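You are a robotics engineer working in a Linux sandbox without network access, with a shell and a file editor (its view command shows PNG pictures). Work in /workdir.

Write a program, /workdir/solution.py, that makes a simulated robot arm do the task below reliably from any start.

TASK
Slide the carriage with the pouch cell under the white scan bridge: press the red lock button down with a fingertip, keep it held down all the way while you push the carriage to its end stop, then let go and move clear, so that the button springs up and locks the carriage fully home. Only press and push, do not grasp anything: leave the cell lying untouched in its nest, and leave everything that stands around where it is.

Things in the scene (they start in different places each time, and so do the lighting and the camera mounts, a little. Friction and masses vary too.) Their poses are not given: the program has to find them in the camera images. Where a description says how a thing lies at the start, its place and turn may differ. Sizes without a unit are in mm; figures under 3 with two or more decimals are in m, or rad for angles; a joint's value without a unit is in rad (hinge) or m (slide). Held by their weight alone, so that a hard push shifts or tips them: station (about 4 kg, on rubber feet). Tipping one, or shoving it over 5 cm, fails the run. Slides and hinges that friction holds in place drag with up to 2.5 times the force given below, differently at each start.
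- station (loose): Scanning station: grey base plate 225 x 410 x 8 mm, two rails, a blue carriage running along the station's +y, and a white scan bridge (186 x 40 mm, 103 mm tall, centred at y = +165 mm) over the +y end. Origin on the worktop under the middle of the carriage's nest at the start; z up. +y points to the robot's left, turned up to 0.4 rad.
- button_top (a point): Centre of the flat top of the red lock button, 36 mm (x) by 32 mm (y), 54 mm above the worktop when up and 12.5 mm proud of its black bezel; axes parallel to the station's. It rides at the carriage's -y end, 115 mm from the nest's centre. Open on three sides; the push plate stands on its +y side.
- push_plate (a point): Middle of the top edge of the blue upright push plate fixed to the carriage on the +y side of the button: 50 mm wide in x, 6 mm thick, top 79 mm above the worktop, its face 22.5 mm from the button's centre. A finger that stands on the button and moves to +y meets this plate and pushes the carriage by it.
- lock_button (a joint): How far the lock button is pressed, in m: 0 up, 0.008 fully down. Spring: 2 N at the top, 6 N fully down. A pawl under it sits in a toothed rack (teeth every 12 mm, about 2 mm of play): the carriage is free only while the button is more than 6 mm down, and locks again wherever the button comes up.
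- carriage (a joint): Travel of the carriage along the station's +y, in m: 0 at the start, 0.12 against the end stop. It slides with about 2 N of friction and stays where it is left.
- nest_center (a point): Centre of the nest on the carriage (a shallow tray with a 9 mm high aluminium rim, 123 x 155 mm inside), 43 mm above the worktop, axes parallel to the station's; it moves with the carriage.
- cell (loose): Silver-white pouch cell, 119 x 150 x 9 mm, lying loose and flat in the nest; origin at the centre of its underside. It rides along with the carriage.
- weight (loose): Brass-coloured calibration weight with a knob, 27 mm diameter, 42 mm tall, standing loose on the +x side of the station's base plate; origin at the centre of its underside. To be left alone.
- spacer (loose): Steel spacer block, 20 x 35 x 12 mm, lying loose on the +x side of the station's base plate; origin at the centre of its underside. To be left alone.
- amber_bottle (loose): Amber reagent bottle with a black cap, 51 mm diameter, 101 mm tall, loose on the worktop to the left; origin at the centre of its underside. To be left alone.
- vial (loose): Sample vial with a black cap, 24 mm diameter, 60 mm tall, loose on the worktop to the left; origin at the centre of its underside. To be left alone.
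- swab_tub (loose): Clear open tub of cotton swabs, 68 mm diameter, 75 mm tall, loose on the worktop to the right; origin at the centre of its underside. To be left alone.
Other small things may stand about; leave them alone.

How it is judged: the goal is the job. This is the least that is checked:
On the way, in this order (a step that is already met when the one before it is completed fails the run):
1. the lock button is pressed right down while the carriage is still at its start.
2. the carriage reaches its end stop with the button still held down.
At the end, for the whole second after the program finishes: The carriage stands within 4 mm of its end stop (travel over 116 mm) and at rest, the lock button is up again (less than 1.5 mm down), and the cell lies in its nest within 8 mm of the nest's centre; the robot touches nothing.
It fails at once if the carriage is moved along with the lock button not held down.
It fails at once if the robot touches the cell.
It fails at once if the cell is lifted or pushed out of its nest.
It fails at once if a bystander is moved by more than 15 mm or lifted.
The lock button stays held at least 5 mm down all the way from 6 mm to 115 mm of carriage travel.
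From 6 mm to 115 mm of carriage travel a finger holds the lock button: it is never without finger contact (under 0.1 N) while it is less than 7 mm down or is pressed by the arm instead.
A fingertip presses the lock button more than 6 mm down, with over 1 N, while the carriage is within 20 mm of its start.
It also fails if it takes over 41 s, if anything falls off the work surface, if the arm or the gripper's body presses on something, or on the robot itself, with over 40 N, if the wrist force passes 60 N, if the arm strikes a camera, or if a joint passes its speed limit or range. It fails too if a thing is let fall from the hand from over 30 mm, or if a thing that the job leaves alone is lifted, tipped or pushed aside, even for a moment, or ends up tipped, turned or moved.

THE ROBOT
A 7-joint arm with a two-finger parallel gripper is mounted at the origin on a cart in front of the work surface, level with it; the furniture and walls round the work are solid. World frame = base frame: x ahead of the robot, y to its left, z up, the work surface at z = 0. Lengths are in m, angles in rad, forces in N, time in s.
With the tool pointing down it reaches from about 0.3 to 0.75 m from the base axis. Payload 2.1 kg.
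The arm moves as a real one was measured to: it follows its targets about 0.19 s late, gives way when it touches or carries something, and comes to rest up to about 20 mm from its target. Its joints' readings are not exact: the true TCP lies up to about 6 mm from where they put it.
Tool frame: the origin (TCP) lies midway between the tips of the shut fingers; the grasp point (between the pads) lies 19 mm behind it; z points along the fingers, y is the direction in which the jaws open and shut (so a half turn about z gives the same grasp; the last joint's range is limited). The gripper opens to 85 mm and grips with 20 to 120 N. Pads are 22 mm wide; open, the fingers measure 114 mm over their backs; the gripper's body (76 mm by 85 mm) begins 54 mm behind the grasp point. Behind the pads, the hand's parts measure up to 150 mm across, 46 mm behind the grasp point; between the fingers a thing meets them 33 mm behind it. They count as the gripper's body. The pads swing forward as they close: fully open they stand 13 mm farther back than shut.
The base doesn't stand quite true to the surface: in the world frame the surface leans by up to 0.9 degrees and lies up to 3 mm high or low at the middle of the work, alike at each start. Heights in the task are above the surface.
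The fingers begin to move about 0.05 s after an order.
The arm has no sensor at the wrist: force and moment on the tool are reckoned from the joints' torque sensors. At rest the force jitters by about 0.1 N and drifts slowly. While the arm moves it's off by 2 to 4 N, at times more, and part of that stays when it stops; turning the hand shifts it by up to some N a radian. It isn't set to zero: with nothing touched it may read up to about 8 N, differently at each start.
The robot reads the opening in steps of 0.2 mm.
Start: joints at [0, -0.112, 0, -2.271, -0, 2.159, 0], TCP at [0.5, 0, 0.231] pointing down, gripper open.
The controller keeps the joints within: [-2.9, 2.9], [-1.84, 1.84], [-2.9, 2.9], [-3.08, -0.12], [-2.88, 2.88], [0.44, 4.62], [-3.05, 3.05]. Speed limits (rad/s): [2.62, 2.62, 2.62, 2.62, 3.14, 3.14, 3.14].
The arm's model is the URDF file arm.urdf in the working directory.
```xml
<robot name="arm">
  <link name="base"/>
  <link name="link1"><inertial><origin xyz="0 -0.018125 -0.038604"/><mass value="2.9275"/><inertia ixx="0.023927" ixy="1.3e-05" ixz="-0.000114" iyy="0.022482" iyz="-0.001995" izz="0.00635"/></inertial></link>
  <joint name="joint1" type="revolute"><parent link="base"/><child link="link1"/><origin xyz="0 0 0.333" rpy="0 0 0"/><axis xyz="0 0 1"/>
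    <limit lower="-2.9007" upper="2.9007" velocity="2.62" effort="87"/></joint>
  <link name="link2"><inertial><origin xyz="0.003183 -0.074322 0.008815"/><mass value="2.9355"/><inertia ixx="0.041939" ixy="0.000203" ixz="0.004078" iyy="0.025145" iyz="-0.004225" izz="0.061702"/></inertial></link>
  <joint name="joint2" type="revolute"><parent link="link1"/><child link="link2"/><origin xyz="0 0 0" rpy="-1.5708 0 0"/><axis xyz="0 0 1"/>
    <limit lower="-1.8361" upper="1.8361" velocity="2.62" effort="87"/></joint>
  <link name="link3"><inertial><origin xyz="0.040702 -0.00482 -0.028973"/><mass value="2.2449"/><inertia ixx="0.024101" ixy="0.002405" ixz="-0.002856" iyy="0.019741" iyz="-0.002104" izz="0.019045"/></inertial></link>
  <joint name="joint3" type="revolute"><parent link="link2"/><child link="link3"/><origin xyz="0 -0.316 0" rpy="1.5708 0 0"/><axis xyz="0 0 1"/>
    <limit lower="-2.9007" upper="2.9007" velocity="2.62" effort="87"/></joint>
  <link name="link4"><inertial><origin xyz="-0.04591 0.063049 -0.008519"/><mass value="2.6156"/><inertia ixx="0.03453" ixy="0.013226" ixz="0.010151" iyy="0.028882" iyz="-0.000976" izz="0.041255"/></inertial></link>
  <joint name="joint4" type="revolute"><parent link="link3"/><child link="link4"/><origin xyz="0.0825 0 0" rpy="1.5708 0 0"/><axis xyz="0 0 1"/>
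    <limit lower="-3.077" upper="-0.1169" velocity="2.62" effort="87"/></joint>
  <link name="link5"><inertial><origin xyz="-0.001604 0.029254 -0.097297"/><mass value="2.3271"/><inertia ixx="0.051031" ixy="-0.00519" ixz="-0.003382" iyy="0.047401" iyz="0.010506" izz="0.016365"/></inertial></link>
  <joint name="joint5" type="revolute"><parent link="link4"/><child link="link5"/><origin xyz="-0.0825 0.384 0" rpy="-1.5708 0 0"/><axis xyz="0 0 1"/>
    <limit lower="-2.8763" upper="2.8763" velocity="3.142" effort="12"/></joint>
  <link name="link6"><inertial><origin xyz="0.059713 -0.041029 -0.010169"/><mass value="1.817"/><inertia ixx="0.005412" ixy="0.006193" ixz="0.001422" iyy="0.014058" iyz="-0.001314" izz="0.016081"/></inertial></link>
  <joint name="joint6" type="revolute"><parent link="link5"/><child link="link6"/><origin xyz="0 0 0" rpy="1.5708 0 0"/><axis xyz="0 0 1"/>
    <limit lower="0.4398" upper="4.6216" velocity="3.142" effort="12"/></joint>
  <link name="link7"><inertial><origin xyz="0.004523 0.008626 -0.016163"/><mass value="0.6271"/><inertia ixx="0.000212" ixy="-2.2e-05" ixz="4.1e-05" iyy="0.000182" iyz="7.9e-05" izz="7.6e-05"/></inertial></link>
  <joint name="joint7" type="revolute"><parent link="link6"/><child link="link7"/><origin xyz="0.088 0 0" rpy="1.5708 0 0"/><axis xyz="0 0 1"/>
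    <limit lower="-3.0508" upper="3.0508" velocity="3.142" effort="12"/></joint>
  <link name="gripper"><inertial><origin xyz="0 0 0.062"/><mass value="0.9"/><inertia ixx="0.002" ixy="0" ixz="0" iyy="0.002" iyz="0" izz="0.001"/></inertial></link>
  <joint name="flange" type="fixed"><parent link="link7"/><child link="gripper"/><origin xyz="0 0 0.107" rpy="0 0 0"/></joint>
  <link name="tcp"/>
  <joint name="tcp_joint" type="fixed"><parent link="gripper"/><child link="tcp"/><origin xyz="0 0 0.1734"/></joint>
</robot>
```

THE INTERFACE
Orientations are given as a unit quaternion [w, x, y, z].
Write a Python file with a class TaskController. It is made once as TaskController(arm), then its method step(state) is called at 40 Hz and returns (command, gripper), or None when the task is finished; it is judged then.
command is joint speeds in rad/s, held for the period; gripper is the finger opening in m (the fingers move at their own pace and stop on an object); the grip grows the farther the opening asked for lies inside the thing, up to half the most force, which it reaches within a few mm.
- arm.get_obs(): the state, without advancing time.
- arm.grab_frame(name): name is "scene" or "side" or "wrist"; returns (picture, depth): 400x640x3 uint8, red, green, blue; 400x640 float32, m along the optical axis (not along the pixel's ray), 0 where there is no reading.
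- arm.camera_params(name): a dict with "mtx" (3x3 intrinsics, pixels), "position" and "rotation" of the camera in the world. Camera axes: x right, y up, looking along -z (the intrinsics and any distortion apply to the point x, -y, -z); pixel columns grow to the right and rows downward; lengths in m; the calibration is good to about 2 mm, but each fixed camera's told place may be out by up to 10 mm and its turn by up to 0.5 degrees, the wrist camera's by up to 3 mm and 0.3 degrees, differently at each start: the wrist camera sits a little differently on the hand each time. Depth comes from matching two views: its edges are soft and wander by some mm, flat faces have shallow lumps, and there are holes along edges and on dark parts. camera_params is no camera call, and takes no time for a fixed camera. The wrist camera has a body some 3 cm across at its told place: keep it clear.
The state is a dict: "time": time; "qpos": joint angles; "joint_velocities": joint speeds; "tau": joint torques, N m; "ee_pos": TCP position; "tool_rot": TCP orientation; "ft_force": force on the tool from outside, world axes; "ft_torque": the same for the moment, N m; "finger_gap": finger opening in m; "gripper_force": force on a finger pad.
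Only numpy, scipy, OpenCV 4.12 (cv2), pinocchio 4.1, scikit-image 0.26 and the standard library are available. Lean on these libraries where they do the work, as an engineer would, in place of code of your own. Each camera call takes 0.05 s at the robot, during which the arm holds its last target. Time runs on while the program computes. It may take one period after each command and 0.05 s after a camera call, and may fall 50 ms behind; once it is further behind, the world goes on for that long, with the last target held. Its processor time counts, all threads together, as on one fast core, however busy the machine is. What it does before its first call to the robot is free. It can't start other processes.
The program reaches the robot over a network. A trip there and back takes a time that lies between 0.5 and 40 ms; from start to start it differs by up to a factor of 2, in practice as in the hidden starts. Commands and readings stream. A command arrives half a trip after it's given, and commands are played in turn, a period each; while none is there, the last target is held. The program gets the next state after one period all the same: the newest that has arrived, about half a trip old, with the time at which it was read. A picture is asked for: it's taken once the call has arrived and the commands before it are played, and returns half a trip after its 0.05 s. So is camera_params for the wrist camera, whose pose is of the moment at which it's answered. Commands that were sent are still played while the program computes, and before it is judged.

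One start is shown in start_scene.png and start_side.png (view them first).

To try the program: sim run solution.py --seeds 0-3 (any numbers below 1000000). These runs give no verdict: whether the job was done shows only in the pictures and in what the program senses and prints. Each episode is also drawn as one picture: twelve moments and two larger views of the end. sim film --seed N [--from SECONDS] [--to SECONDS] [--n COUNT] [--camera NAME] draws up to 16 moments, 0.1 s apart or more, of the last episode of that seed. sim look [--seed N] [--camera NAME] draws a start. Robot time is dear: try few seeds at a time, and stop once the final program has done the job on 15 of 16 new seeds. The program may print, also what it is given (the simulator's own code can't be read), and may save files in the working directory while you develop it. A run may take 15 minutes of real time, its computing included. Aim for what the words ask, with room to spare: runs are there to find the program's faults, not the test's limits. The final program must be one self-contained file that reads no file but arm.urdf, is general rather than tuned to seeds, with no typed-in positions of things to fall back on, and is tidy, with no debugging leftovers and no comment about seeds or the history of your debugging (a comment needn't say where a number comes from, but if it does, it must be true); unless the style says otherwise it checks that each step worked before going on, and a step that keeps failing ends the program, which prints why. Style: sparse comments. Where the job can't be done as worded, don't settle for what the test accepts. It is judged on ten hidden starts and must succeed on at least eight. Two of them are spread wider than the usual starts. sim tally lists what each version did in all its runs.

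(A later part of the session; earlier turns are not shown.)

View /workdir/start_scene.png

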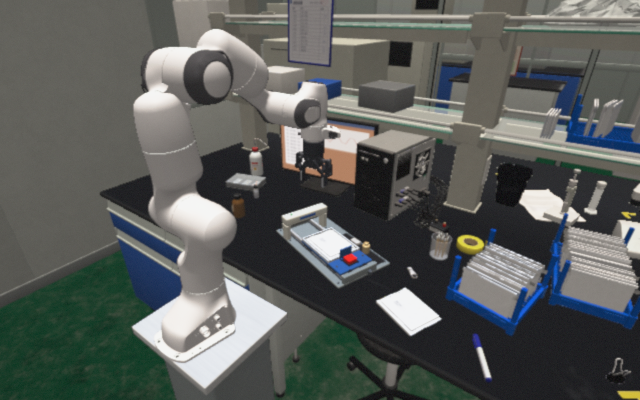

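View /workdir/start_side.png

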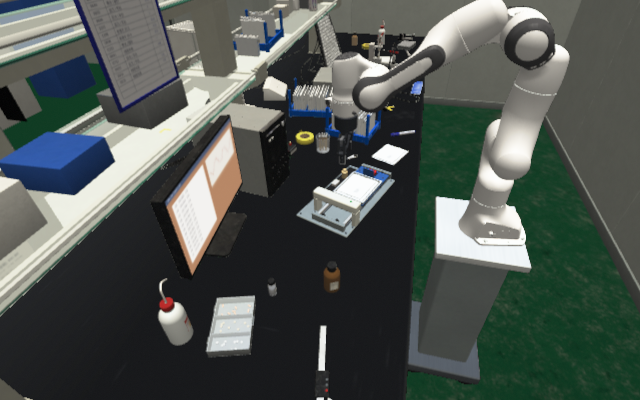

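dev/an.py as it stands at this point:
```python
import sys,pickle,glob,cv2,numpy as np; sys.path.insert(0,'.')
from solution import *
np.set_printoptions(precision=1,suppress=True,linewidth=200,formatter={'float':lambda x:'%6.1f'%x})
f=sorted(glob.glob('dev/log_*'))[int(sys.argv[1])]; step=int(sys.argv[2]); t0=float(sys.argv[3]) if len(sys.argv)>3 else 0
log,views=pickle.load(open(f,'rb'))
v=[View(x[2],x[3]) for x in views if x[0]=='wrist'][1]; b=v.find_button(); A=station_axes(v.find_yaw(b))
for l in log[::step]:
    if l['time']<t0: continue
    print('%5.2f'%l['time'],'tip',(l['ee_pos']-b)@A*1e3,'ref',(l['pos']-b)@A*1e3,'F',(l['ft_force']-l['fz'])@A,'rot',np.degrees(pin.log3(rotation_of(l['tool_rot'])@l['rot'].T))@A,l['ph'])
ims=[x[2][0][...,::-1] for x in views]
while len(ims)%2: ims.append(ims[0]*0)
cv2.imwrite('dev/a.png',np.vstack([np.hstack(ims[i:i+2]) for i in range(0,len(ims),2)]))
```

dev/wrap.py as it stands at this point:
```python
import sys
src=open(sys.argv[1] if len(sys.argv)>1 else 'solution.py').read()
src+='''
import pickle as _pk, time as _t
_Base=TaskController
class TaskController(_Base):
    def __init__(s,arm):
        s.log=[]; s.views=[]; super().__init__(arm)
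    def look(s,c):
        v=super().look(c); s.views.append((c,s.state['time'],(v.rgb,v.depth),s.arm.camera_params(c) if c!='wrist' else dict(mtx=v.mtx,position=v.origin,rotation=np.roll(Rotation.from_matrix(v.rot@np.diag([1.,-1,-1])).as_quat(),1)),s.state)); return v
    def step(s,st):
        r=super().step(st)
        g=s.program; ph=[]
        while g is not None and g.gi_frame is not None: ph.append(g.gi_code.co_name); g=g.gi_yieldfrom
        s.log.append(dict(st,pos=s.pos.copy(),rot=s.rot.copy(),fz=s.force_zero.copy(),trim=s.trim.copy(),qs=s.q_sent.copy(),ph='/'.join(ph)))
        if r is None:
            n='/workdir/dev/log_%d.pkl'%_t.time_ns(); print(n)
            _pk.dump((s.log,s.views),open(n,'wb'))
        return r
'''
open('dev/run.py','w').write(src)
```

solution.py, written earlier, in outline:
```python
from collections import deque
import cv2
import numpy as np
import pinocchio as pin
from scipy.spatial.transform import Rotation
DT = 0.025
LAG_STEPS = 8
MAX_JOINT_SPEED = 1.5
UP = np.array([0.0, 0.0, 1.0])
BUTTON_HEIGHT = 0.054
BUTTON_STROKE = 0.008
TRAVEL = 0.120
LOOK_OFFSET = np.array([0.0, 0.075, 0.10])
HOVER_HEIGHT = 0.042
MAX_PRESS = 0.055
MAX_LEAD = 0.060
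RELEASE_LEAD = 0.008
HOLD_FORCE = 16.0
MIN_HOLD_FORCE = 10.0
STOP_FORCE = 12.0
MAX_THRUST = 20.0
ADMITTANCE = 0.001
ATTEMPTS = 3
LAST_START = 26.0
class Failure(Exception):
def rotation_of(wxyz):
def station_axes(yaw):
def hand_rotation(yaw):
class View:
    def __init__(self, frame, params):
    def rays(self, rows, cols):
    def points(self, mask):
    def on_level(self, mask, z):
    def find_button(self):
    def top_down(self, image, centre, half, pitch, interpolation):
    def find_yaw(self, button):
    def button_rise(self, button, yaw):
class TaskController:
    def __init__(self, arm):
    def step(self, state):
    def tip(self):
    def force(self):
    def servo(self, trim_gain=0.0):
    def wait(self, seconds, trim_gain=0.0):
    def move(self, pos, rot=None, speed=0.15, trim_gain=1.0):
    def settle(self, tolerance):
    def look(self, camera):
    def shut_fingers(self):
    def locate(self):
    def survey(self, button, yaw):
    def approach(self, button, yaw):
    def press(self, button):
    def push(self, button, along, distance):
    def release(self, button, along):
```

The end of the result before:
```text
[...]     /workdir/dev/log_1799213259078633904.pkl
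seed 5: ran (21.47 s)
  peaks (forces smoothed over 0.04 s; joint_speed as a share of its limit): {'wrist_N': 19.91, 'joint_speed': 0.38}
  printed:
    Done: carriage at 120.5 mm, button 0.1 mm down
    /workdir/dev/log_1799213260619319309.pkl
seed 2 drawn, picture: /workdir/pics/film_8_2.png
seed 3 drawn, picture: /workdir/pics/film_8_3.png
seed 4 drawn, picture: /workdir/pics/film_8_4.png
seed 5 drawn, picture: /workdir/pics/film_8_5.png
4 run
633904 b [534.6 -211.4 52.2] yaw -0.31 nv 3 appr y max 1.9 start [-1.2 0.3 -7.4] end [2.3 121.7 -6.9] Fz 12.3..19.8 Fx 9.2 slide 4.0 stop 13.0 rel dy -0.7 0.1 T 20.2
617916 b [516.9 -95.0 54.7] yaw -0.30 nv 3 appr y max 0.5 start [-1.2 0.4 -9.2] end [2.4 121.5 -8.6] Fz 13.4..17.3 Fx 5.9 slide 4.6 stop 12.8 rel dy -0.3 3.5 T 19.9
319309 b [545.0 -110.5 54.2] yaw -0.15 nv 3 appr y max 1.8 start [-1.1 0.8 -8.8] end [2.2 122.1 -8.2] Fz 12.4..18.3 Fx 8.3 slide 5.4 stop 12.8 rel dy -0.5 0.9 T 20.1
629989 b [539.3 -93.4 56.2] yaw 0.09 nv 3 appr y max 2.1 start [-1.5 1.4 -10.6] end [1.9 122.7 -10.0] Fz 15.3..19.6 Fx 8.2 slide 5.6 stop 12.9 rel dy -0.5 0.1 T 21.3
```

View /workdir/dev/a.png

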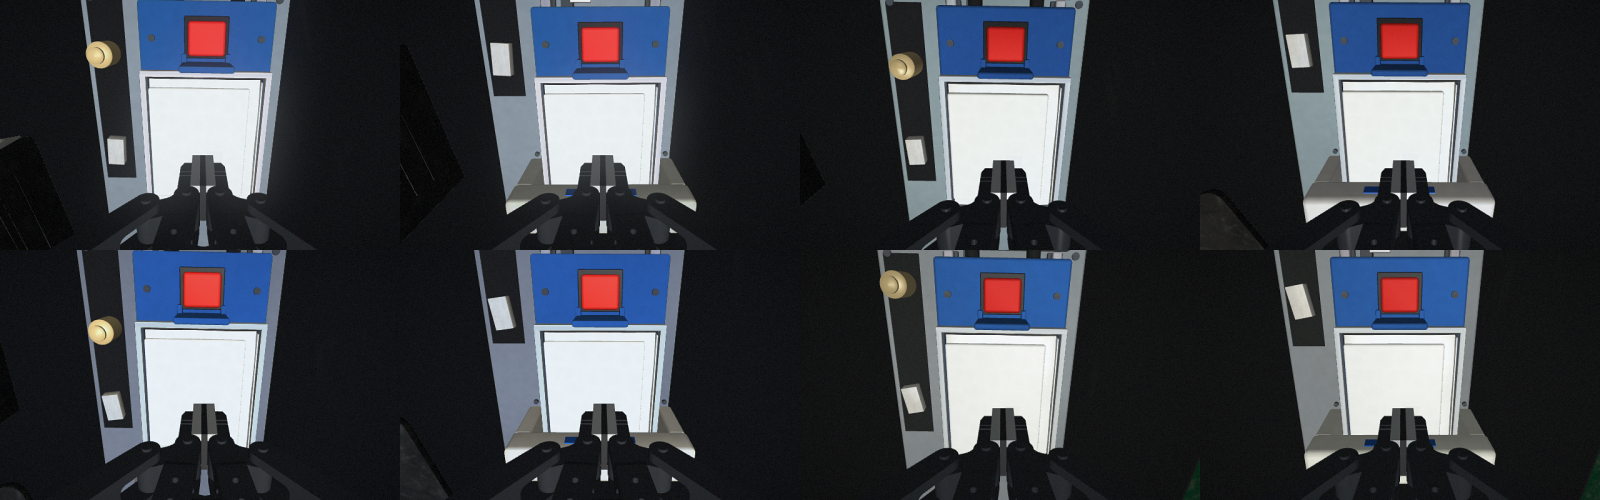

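```bash
cd /workdir; cat > dev/t1.py <<'E'
import sys,pickle,glob; sys.path.insert(0,'.')
from solution import *
np.set_printoptions(precision=2,suppress=True,linewidth=200)
for f in sorted(glob.glob('dev/log_*'))[-5:]:
    log,views=pickle.load(open(f,'rb'))
    V=[View(x[2],x[3]) for x in views]; B=[v.find_button() for v in V]; Y=[v.find_yaw(b) for v,b in zip(V,B)]
    d=B[-1]-B[1]; print(np.degrees(Y),np.degrees(np.arctan2(-d[0],d[1])),d@station_axes(Y[1])*1e3)
E
python3 dev/t1.py; python3 dev/an.py -4 10 8
```

View /workdir/pics/film_8_4.png

```text
[22.   22.07 22.06] 20.10715183606921 [  4.12 120.22   0.85]
[-17.54 -17.59 -17.63] -19.63339584019791 [  4.3  120.54   0.63]
[-17.25 -17.1  -17.11] -19.169008488654246 [  4.36 120.56   0.79]
[-8.41 -8.33 -8.32] -10.321705987405641 [  4.19 120.46   0.73]
[5.19 5.21 5.25] 3.1566595346833513 [  4.31 120.24   0.82]
 8.17 tip [  -1.2    0.2    1.4] ref [   0.0    0.0   -2.3] F [   0.9    0.8   -0.5] rot [   0.1   -0.0    0.3] run/press
 8.42 tip [  -1.2    0.2    0.3] ref [   0.0    0.0   -6.0] F [  -0.1    1.3    1.8] rot [   0.1   -0.0    0.3] run/press
 8.67 tip [  -1.2    0.3   -1.8] ref [   0.0    0.0   -9.8] F [  -0.2    1.0    2.8] rot [   0.1   -0.0    0.3] run/press
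 8.92 tip [  -1.2    0.3   -4.1] ref [   0.0    0.0  -13.5] F [  -0.7    0.7    4.0] rot [   0.1   -0.0    0.3] run/press
 9.17 tip [  -1.3    0.3   -6.1] ref [   0.0    0.0  -17.3] F [  -1.3    0.6    5.5] rot [   0.1   -0.0    0.3] run/press
 9.42 tip [  -1.2    0.3   -7.2] ref [   0.0    0.0  -21.0] F [  -3.3    0.6    9.0] rot [   0.1   -0.0    0.3] run/press
 9.67 tip [  -1.2    0.3   -7.2] ref [   0.0    0.0  -24.8] F [  -3.2    0.6   10.2] rot [   0.1   -0.0    0.3] run/press
 9.92 tip [  -1.2    0.3   -7.3] ref [   0.0    0.0  -28.5] F [  -4.0    0.5   12.3] rot [   0.2   -0.0    0.3] run/press
10.17 tip [  -1.2    0.3   -7.4] ref [   0.0    0.0  -31.5] F [  -4.9    0.6   14.7] rot [   0.2   -0.0    0.3] run/press/wait
10.42 tip [  -1.2    0.3   -7.4] ref [   0.0    0.0  -31.5] F [  -5.4    0.8   15.4] rot [   0.2   -0.0    0.3] run/press/wait
10.67 tip [  -1.2    0.3   -7.4] ref [  -0.4    0.9  -31.6] F [  -5.2    0.7   15.5] rot [   0.2   -0.0    0.3] run/push
10.92 tip [  -1.2    0.4   -7.4] ref [  -1.1    6.0  -31.7] F [  -5.3   -0.1   15.5] rot [   0.1   -0.0    0.3] run/push
11.17 tip [  -1.2    0.6   -7.4] ref [  -1.7   14.4  -31.8] F [  -5.7   -2.9   15.8] rot [  -0.1    0.0    0.2] run/push
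11.42 tip [  -1.1    3.0   -7.4] ref [  -2.5   23.2  -31.8] F [  -7.5   -4.0   16.6] rot [  -0.2    0.0    0.1] run/push
11.67 tip [  -0.7   11.2   -7.5] ref [  -3.5   31.9  -31.3] F [  -9.2   -3.9   19.6] rot [  -0.2    0.0    0.1] run/push
11.92 tip [  -0.5   20.9   -7.5] ref [  -4.6   40.7  -30.5] F [  -7.9   -4.2   19.2] rot [  -0.2    0.0    0.1] run/push
12.17 tip [  -0.2   30.1   -7.4] ref [  -5.5   49.4  -29.8] F [  -6.6   -3.9   18.0] rot [  -0.1    0.0    0.1] run/push
12.42 tip [   0.0   39.1   -7.3] ref [  -6.3   58.2  -29.5] F [  -6.2   -3.6   17.3] rot [  -0.1   -0.0    0.1] run/push
12.67 tip [   0.3   48.1   -7.3] ref [  -7.0   66.9  -29.2] F [  -5.8   -3.6   17.0] rot [  -0.1   -0.1    0.1] run/push
12.92 tip [   0.6   57.2   -7.2] ref [  -7.7   75.7  -29.0] F [  -5.7   -4.6   16.3] rot [  -0.1   -0.2    0.1] run/push
13.17 tip [   0.8   66.2   -7.2] ref [  -8.4   84.4  -29.1] F [  -5.0   -4.3   15.7] rot [  -0.1   -0.4    0.1] run/push
13.42 tip [   1.1   75.1   -7.0] ref [  -9.0   93.2  -29.2] F [  -3.9   -3.7   14.6] rot [  -0.1   -0.6    0.1] run/push
13.67 tip [   1.3   83.9   -7.0] ref [  -9.4  101.9  -29.8] F [  -2.6   -3.7   12.9] rot [  -0.1   -0.8    0.1] run/push
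13.92 tip [   1.6   92.7   -6.9] ref [  -9.6  110.7  -30.6] F [  -1.6   -3.9   12.9] rot [  -0.0   -1.0    0.1] run/push
14.17 tip [   1.8  101.5   -6.9] ref [  -9.8  119.4  -31.3] F [  -0.7   -4.3   13.2] rot [  -0.0   -1.2    0.1] run/push
14.42 tip [   2.0  110.3   -6.9] ref [  -9.9  126.9  -32.1] F [  -0.2   -3.8   12.8] rot [   0.0   -1.5    0.1] run/push
14.67 tip [   2.2  117.5   -6.9] ref [  -9.9  130.5  -32.8] F [   0.2   -3.4   13.6] rot [   0.1   -1.7    0.1] run/push
14.92 tip [   2.3  120.8   -6.9] ref [  -9.9  134.0  -33.4] F [   0.6   -4.2   14.0] rot [   0.1   -1.8    0.1] run/push
15.17 tip [   2.3  121.2   -6.9] ref [  -9.8  137.5  -33.8] F [   0.4   -6.5   14.3] rot [   0.0   -1.8    0.1] run/push
15.42 tip [   2.3  121.3   -6.9] ref [  -9.8  141.0  -34.2] F [   0.1   -8.2   15.0] rot [  -0.1   -1.9    0.0] run/push
15.67 tip [   2.3  121.5   -6.9] ref [  -9.7  144.5  -34.5] F [   0.1   -9.7   15.2] rot [  -0.2   -1.9    0.0] run/push
15.92 tip [   2.3  121.6   -6.9] ref [  -9.8  148.0  -34.6] F [  -0.3  -11.3   15.6] rot [  -0.3   -1.9   -0.0] run/push
16.17 tip [   2.3  121.7   -6.9] ref [  -9.8  148.9  -34.7] F [  -0.8  -12.8   16.1] rot [  -0.4   -1.9   -0.1] run/release/move
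16.42 tip [   2.4  121.6   -6.9] ref [  -9.8  139.3  -34.7] F [  -1.3  -10.8   16.1] rot [  -0.5   -1.9   -0.1] run/release/move
16.67 tip [   2.4  121.3   -6.9] ref [  -9.8  130.4  -34.7] F [  -1.7   -6.7   16.1] rot [  -0.5   -1.9   -0.1] run/release/move
16.92 tip [   2.4  121.2   -6.9] ref [  -9.8  129.7  -32.6] F [  -1.7   -5.2   15.8] rot [  -0.5   -1.9   -0.1] run/release/move
17.17 tip [   2.4  121.2   -6.9] ref [  -9.8  129.7  -24.0] F [  -1.9   -5.2   15.9] rot [  -0.5   -1.9   -0.1] run/release/move
17.42 tip [   2.6  121.2   -6.6] ref [  -9.8  129.7  -11.8] F [  -1.5   -5.1   10.8] rot [  -0.5   -2.0   -0.1] run/release/move
17.67 tip [   2.7  121.2   -6.2] ref [  -9.8  129.7    1.0] F [  -0.5   -4.2    4.9] rot [  -0.5   -2.0   -0.1] run/release/move
17.92 tip [   2.7  121.0   -0.2] ref [  -9.8  129.7   11.0] F [   0.2   -1.8    1.6] rot [  -0.6   -2.0   -0.1] run/release/move
18.17 tip [   1.3  124.9    4.6] ref [  -9.8  129.7   15.0] F [   0.8   -0.4   -0.7] rot [  -0.5   -1.8    0.1] run/release/move
18.42 tip [   0.6  126.4    7.4] ref [  -9.8  129.7   39.8] F [   0.9   -0.8   -1.7] rot [  -0.5   -1.7    0.3] run/release/move
18.67 tip [   1.9  125.8   30.6] ref [  -9.8  129.7   83.1] F [  -0.7   -0.4   -2.4] rot [  -0.7   -1.3    0.2] run/release/move
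18.92 tip [   3.7  124.9   78.2] ref [  -9.6  131.0  100.0] F [  -0.5   -0.4   -0.5] rot [  -0.8   -1.5   -0.0] run/survey/move
19.17 tip [   1.4  128.2   99.5] ref [  -4.9  162.3  100.0] F [   0.1   -1.7   -0.7] rot [  -0.7   -1.8    0.1] run/survey/move
19.42 tip [  -2.8  161.2  100.4] ref [  -0.2  193.7  100.0] F [  -0.6   -1.3   -0.6] rot [  -0.4   -1.4    0.4] run/survey/move
19.67 tip [  -1.7  196.1  101.1] ref [   0.0  195.0  100.0] F [  -0.6    1.1   -0.2] rot [  -0.2   -1.1    0.7] run/survey/settle
19.92 tip [   0.6  197.7   99.0] ref [   0.0  195.0  100.0] F [  -1.6    0.9    0.3] rot [  -0.1   -0.4    0.3] run/survey/settle
20.17 tip [   1.7  195.5   99.0] ref [   0.0  195.0  100.0] F [  -1.2    1.6   -0.5] rot [  -0.0   -0.2   -0.1] run/survey/settle/wait
```

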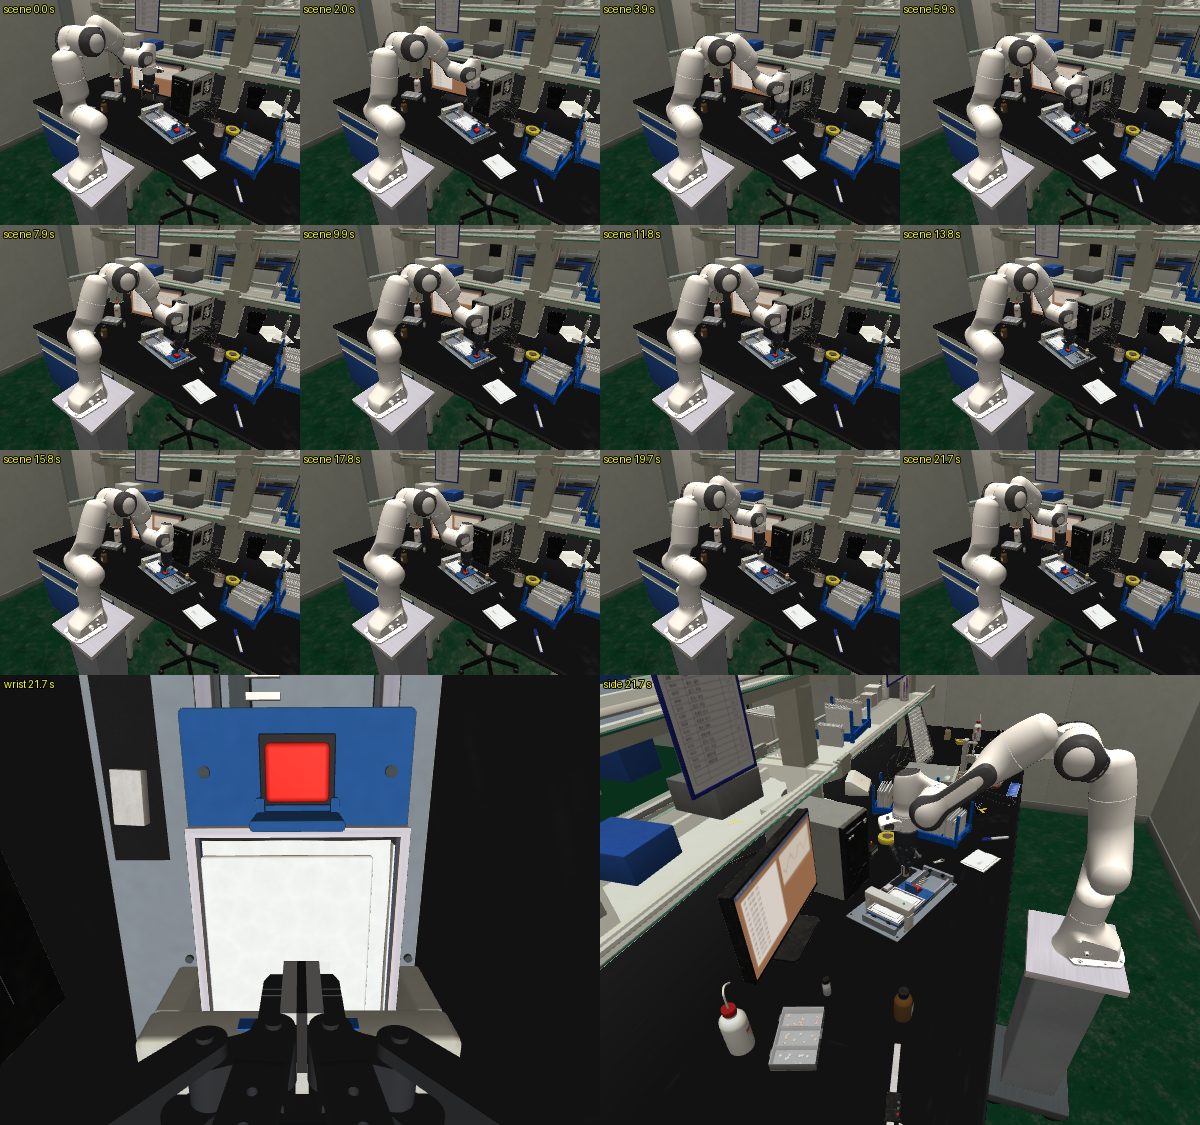

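```bash
cd /workdir; python3 dev/wrap.py; cp dev/run.py dev/fault.py; cat >> dev/fault.py <<'E'
_W=TaskController
class TaskController(_W):
    first=True; cut=True
    def look(s,c):
        v=super().look(c)
        if s.first and c=='wrist': s.first=False; v.red[:]=False
        return v
    def push(s,b,a,d):
        g=super().push(b,a,d)
        if s.cut:
            s.cut=False; t=s.tip
            for x in g:
                yield x
                if (s.tip-t)@a>0.085: return
        else: yield from g
    def run(s):
        a=[s.arm.grab_frame(c)[0] for c in ('scene','side')]
        yield from super().run()
        b=[s.arm.grab_frame(c)[0] for c in ('scene','side')]
        _pk.dump((a,b),open('/workdir/dev/ba_%d.pkl'%_t.time_ns(),'wb'))
E
sim run dev/fault.py --seeds 6-7; python3 - <<'E'
import pickle,glob,cv2,numpy as np
rows=[]
for f in sorted(glob.glob('dev/ba_*')):
    a,b=pickle.load(open(f,'rb'))
    c=lambda i:cv2.resize(i[170:310,230:440,::-1],None,fx=2.5,fy=2.5,interpolation=cv2.INTER_CUBIC)
    rows.append(np.hstack([c(a[0]),c(b[0]),c(np.clip(cv2.absdiff(a[0],b[0])*3.,0,255).astype('u1'))]))
cv2.imwrite('dev/a.png',np.vstack(rows))
E
```

View /workdir/dev/a.png

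```text
seed 6: ran (33.02 s)
  peaks (forces smoothed over 0.04 s; joint_speed as a share of its limit): {'wrist_N': 21.23, 'joint_speed': 0.36}
  printed:
    Not home: carriage at 92.0 mm, button 5.9 mm down
    Done: carriage at 119.9 mm, button 0.0 mm down
    /workdir/dev/log_1799213332895529509.pkl
seed 7: ran (33.53 s)
  peaks (forces smoothed over 0.04 s; joint_speed as a share of its limit): {'wrist_N': 22.59, 'joint_speed': 0.39}
  printed:
    Not home: carriage at 92.7 mm, button 5.9 mm down
    Done: carriage at 120.7 mm, button -0.0 mm down
    /workdir/dev/log_1799213333033367135.pkl
seed 6 drawn, picture: /workdir/pics/film_10_6.png
seed 7 drawn, picture: /workdir/pics/film_10_7.png
2 run
```

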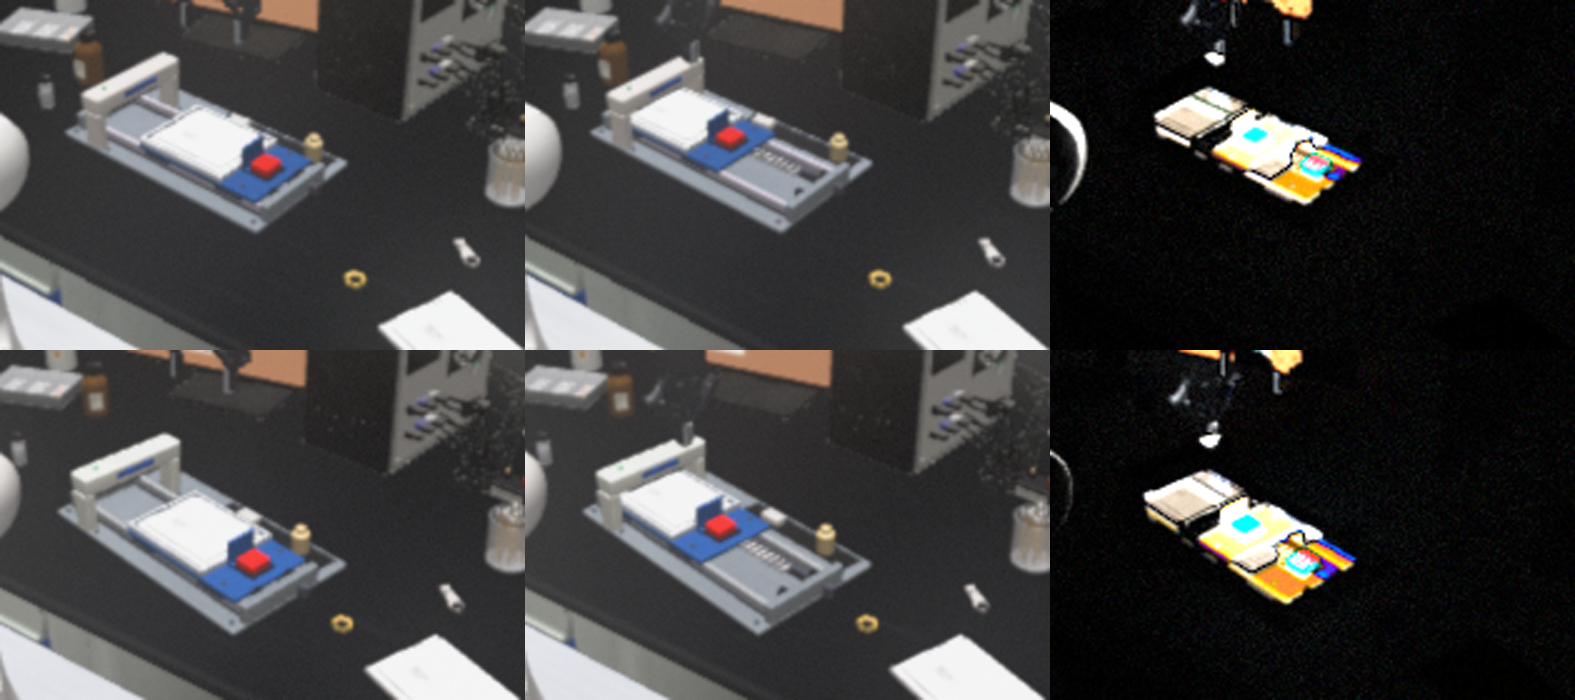

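```bash
cd /workdir; sed -n 1,45p solution.py; sim run solution.py --seeds 100-107
```

```text
"""Press the lock button with the shut fingers and slide the carriage home under the scan bridge."""
from collections import deque

import cv2
import numpy as np
import pinocchio as pin
from scipy.spatial.transform import Rotation

DT = 0.025
LAG_STEPS = 8
MAX_JOINT_SPEED = 1.5
UP = np.array([0.0, 0.0, 1.0])

BUTTON_HEIGHT = 0.054
BUTTON_STROKE = 0.008
TRAVEL = 0.120

LOOK_OFFSET = np.array([0.0, 0.075, 0.10])
HOVER_HEIGHT = 0.042
MAX_PRESS = 0.055
MAX_LEAD = 0.060
RELEASE_LEAD = 0.008
HOLD_FORCE = 16.0
MIN_HOLD_FORCE = 10.0
STOP_FORCE = 12.0
MAX_THRUST = 20.0
ADMITTANCE = 0.001
ATTEMPTS = 3
LAST_START = 26.0


class Failure(Exception):
    pass


def rotation_of(wxyz):
    return Rotation.from_quat(np.roll(wxyz, -1)).as_matrix()


def station_axes(yaw):
    return Rotation.from_euler("z", yaw).as_matrix()


def hand_rotation(yaw):
    """Fingers down with the pads' edges facing the push plate and the camera trailing."""
seed 100: ran (19.9 s)
  peaks (forces smoothed over 0.04 s; joint_speed as a share of its limit): {'wrist_N': 21.15, 'joint_speed': 0.37}
  printed:
    Done: carriage at 120.5 mm, button -0.1 mm down
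seed 101: ran (22.98 s)
  peaks (forces smoothed over 0.04 s; joint_speed as a share of its limit): {'wrist_N': 20.39, 'joint_speed': 0.4}
  printed:
    Done: carriage at 120.7 mm, button -0.1 mm down
seed 102: ran (21.1 s)
  peaks (forces smoothed over 0.04 s; joint_speed as a share of its limit): {'wrist_N': 21.15, 'joint_speed': 0.41}
  printed:
    Done: carriage at 120.6 mm, button -0.2 mm down
seed 103: ran (22.45 s)
  peaks (forces smoothed over 0.04 s; joint_speed as a share of its limit): {'wrist_N': 18.65, 'joint_speed': 0.42}
  printed:
    Done: carriage at 121.0 mm, button 0.0 mm down
seed 104: ran (21.13 s)
  peaks (forces smoothed over 0.04 s; joint_speed as a share of its limit): {'wrist_N': 19.94, 'joint_speed': 0.41}
  printed:
    Done: carriage at 120.5 mm, button -0.1 mm down
seed 105: ran (21.81 s)
  peaks (forces smoothed over 0.04 s; joint_speed as a share of its limit): {'wrist_N': 20.13, 'joint_speed': 0.36}
  printed:
    Done: carriage at 120.6 mm, button 0.1 mm down
seed 106: ran (22.72 s)
  peaks (forces smoothed over 0.04 s; joint_speed as a share of its limit): {'wrist_N': 20.83, 'joint_speed': 0.45}
  printed:
    Done: carriage at 120.1 mm, button 0.0 mm down
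seed 107: ran (22.97 s)
  peaks (forces smoothed over 0.04 s; joint_speed as a share of its limit): {'wrist_N': 21.04, 'joint_speed': 0.42}
  printed:
    Done: carriage at 120.9 mm, button 0.1 mm down
seed 100 drawn, picture: /workdir/pics/film_18_100.png
seed 101 drawn, picture: /workdir/pics/film_18_101.png
seed 102 drawn, picture: /workdir/pics/film_18_102.png
seed 103 drawn, picture: /workdir/pics/film_18_103.png
seed 104 drawn, picture: /workdir/pics/film_18_104.png
seed 105 drawn, picture: /workdir/pics/film_18_105.png
seed 106 drawn, picture: /workdir/pics/film_18_106.png
seed 107 drawn, picture: /workdir/pics/film_18_107.png
8 run
```

```bash
cd /workdir; sim run solution.py --seeds 108-115 | grep -v drawn; python3 - <<'E'
import cv2,glob,numpy as np
fs=[glob.glob('pics/film_*_%d.png'%s)[0] for s in range(100,116)]
ims=[cv2.resize(cv2.imread(f)[675:],(600,225),interpolation=cv2.INTER_AREA) for f in fs]
ims+= [ims[0]*0]*2
cv2.imwrite('dev/a.png',np.vstack([np.hstack(ims[i:i+3]) for i in range(0,18,3)]))
E
sim tally; sim film --seed 103 --from 7 --to 20 --n 12 --camera wrist
```

View /workdir/dev/a.png

```text
seed 108: ran (22.39 s)
  peaks (forces smoothed over 0.04 s; joint_speed as a share of its limit): {'wrist_N': 19.36, 'joint_speed': 0.42}
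  printed:
    Done: carriage at 121.1 mm, button -0.1 mm down
seed 109: ran (21.32 s)
  peaks (forces smoothed over 0.04 s; joint_speed as a share of its limit): {'wrist_N': 22.15, 'joint_speed': 0.38}
  printed:
    Done: carriage at 120.3 mm, button 0.0 mm down
seed 110: ran (23.16 s)
  peaks (forces smoothed over 0.04 s; joint_speed as a share of its limit): {'wrist_N': 20.41, 'joint_speed': 0.39}
  printed:
    Done: carriage at 120.4 mm, button -0.1 mm down
seed 111: ran (24.87 s)
  peaks (forces smoothed over 0.04 s; joint_speed as a share of its limit): {'wrist_N': 20.42, 'joint_speed': 0.45}
  printed:
    Done: carriage at 121.0 mm, button -0.1 mm down
seed 112: ran (20.95 s)
  peaks (forces smoothed over 0.04 s; joint_speed as a share of its limit): {'wrist_N': 20.17, 'joint_speed': 0.39}
  printed:
    Done: carriage at 120.6 mm, button 0.1 mm down
seed 113: ran (24.48 s)
  peaks (forces smoothed over 0.04 s; joint_speed as a share of its limit): {'wrist_N': 20.92, 'joint_speed': 0.43}
  printed:
    Done: carriage at 120.5 mm, button 0.0 mm down
seed 114: ran (24.02 s)
  peaks (forces smoothed over 0.04 s; joint_speed as a share of its limit): {'wrist_N': 19.37, 'joint_speed': 0.43}
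  printed:
    Done: carriage at 120.5 mm, button -0.1 mm down
seed 115: ran (21.07 s)
  peaks (forces smoothed over 0.04 s; joint_speed as a share of its limit): {'wrist_N': 20.29, 'joint_speed': 0.37}
  printed:
    Done: carriage at 120.4 mm, button 0.0 mm down
8 run
version 1, dev/probe.py: 2 runs, on seeds 0-1; peak wrist force 0 N, highest fall 0 mm, largest shift of a thing to be left alone 0 mm
version 2, dev/run.py: 1 runs, on seeds 0; peak wrist force 14 N, highest fall 0 mm, largest shift of a thing to be left alone 0 mm
version 3, dev/run.py: 1 runs, on seeds 1; peak wrist force 31 N, highest fall 0 mm, largest shift of a thing to be left alone 0 mm
version 4, dev/run.py: 4 runs, on seeds 2-5; peak wrist force 23 N, highest fall 0 mm, largest shift of a thing to be left alone 0 mm
version 5, dev/fault.py: 2 runs, on seeds 6-7; peak wrist force 23 N, highest fall 0 mm, largest shift of a thing to be left alone 0 mm
version 6, solution.py as it stands: 16 runs, on seeds 100-115; peak wrist force 22 N, highest fall 0 mm, largest shift of a thing to be left alone 0 mm
picture: /workdir/pics/part_0_103.png
```

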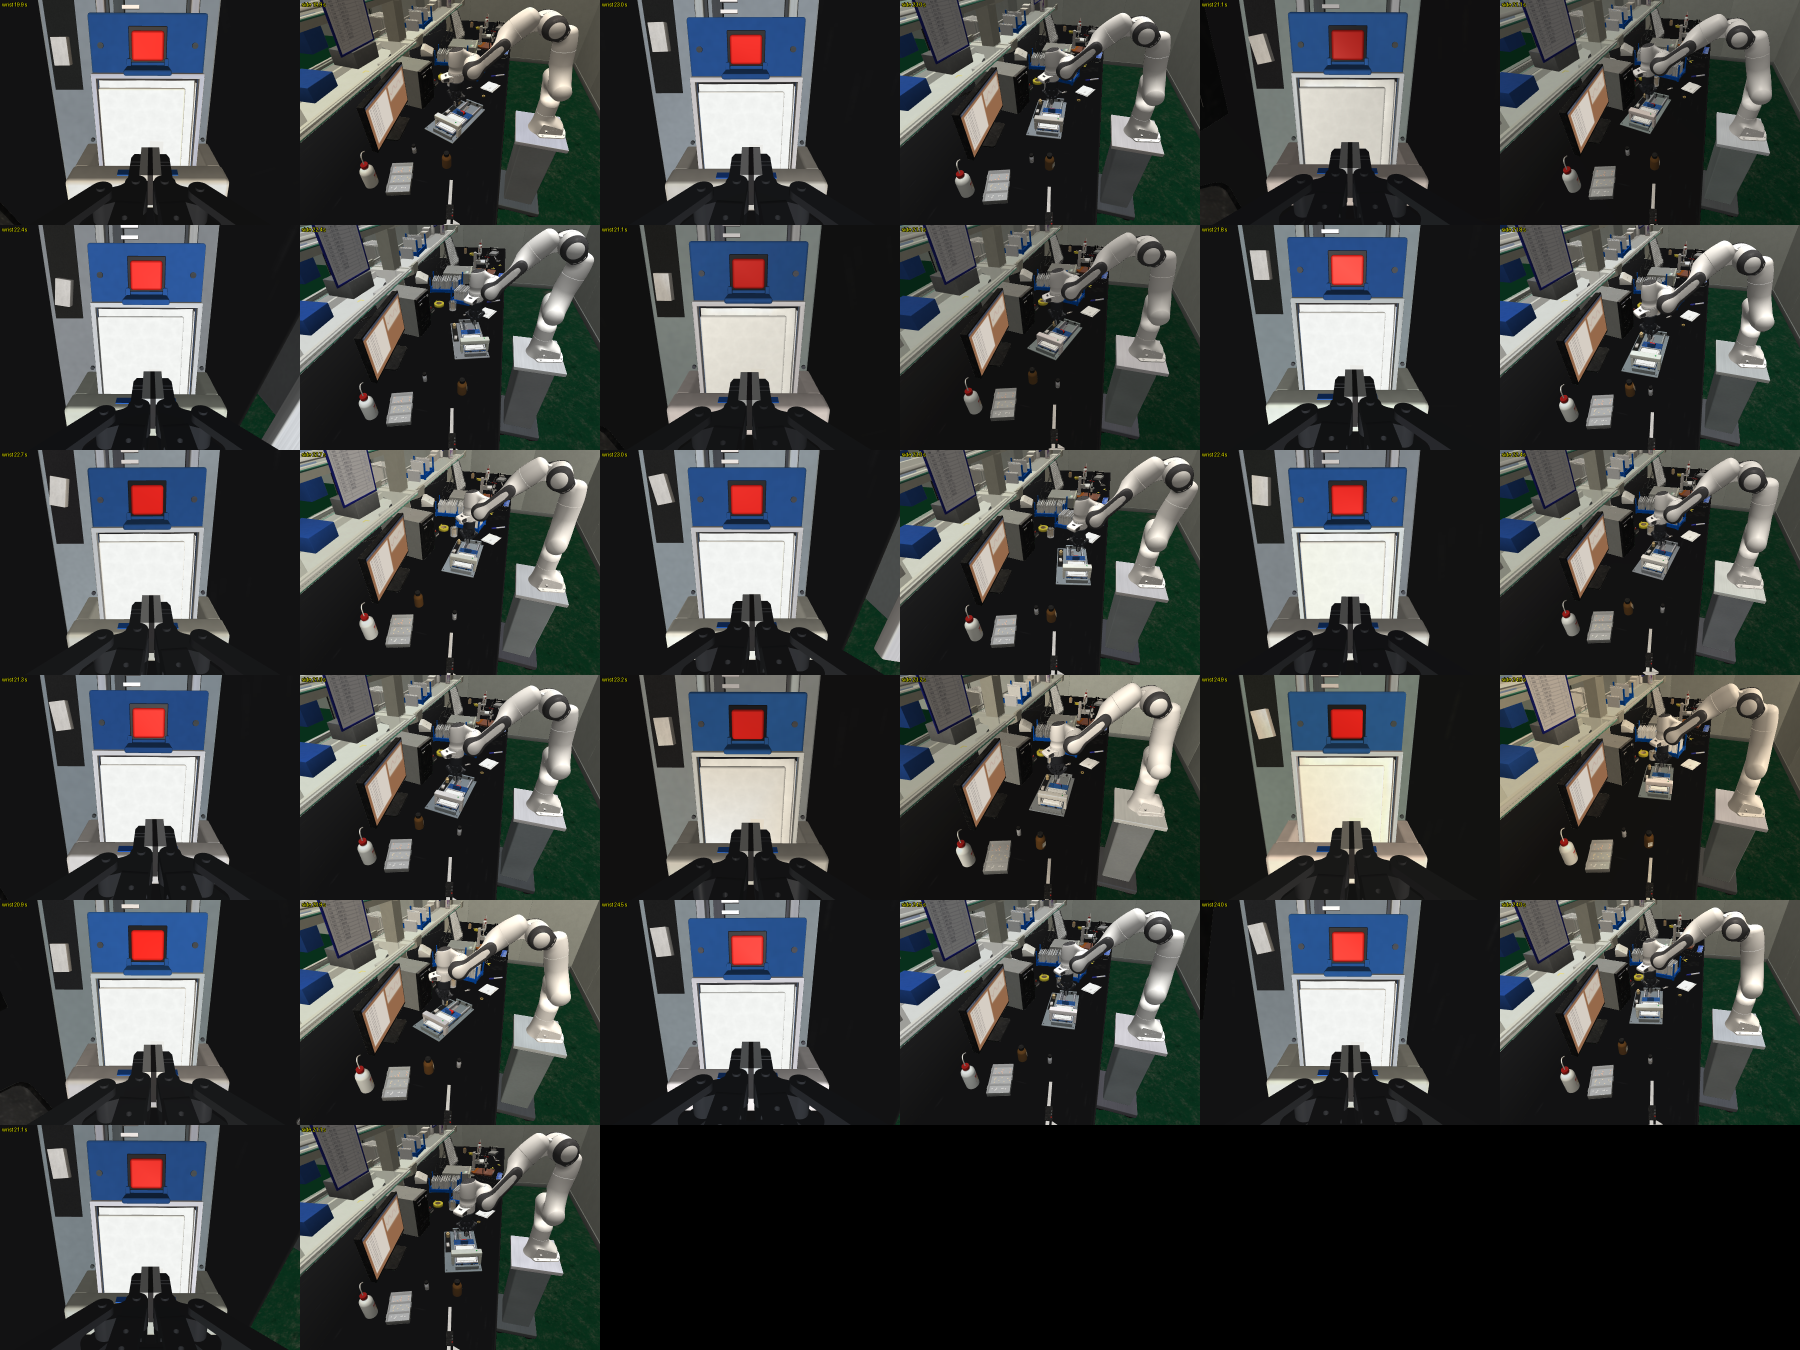

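View /workdir/pics/part_0_103.png

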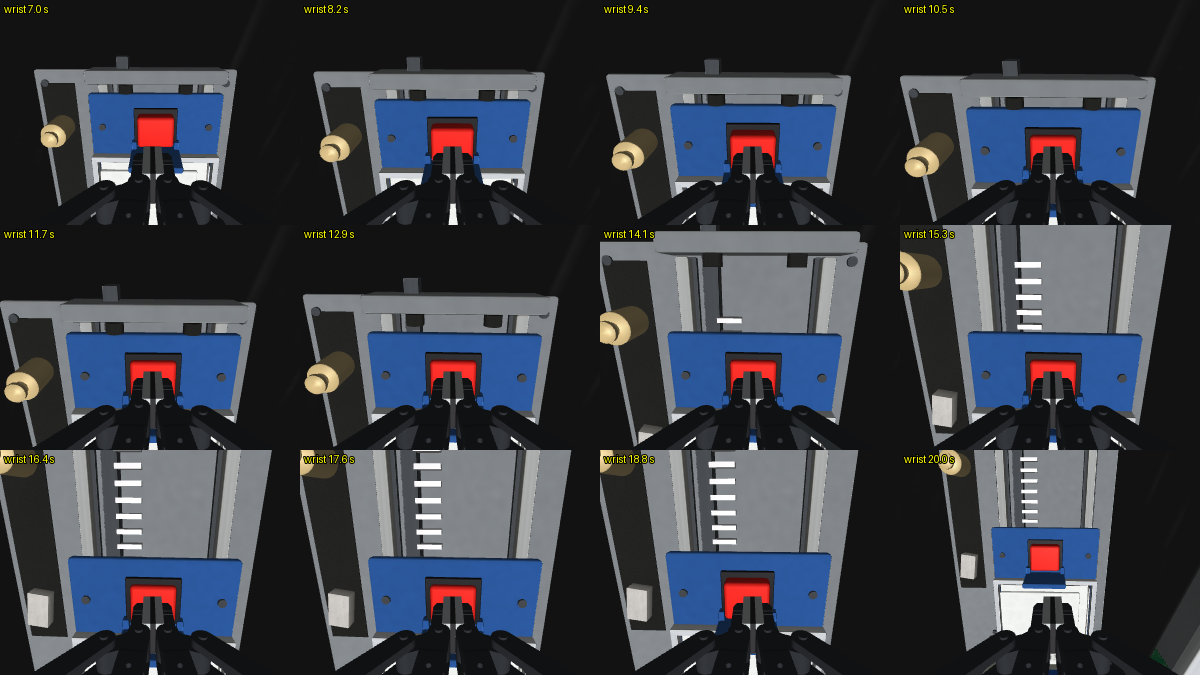

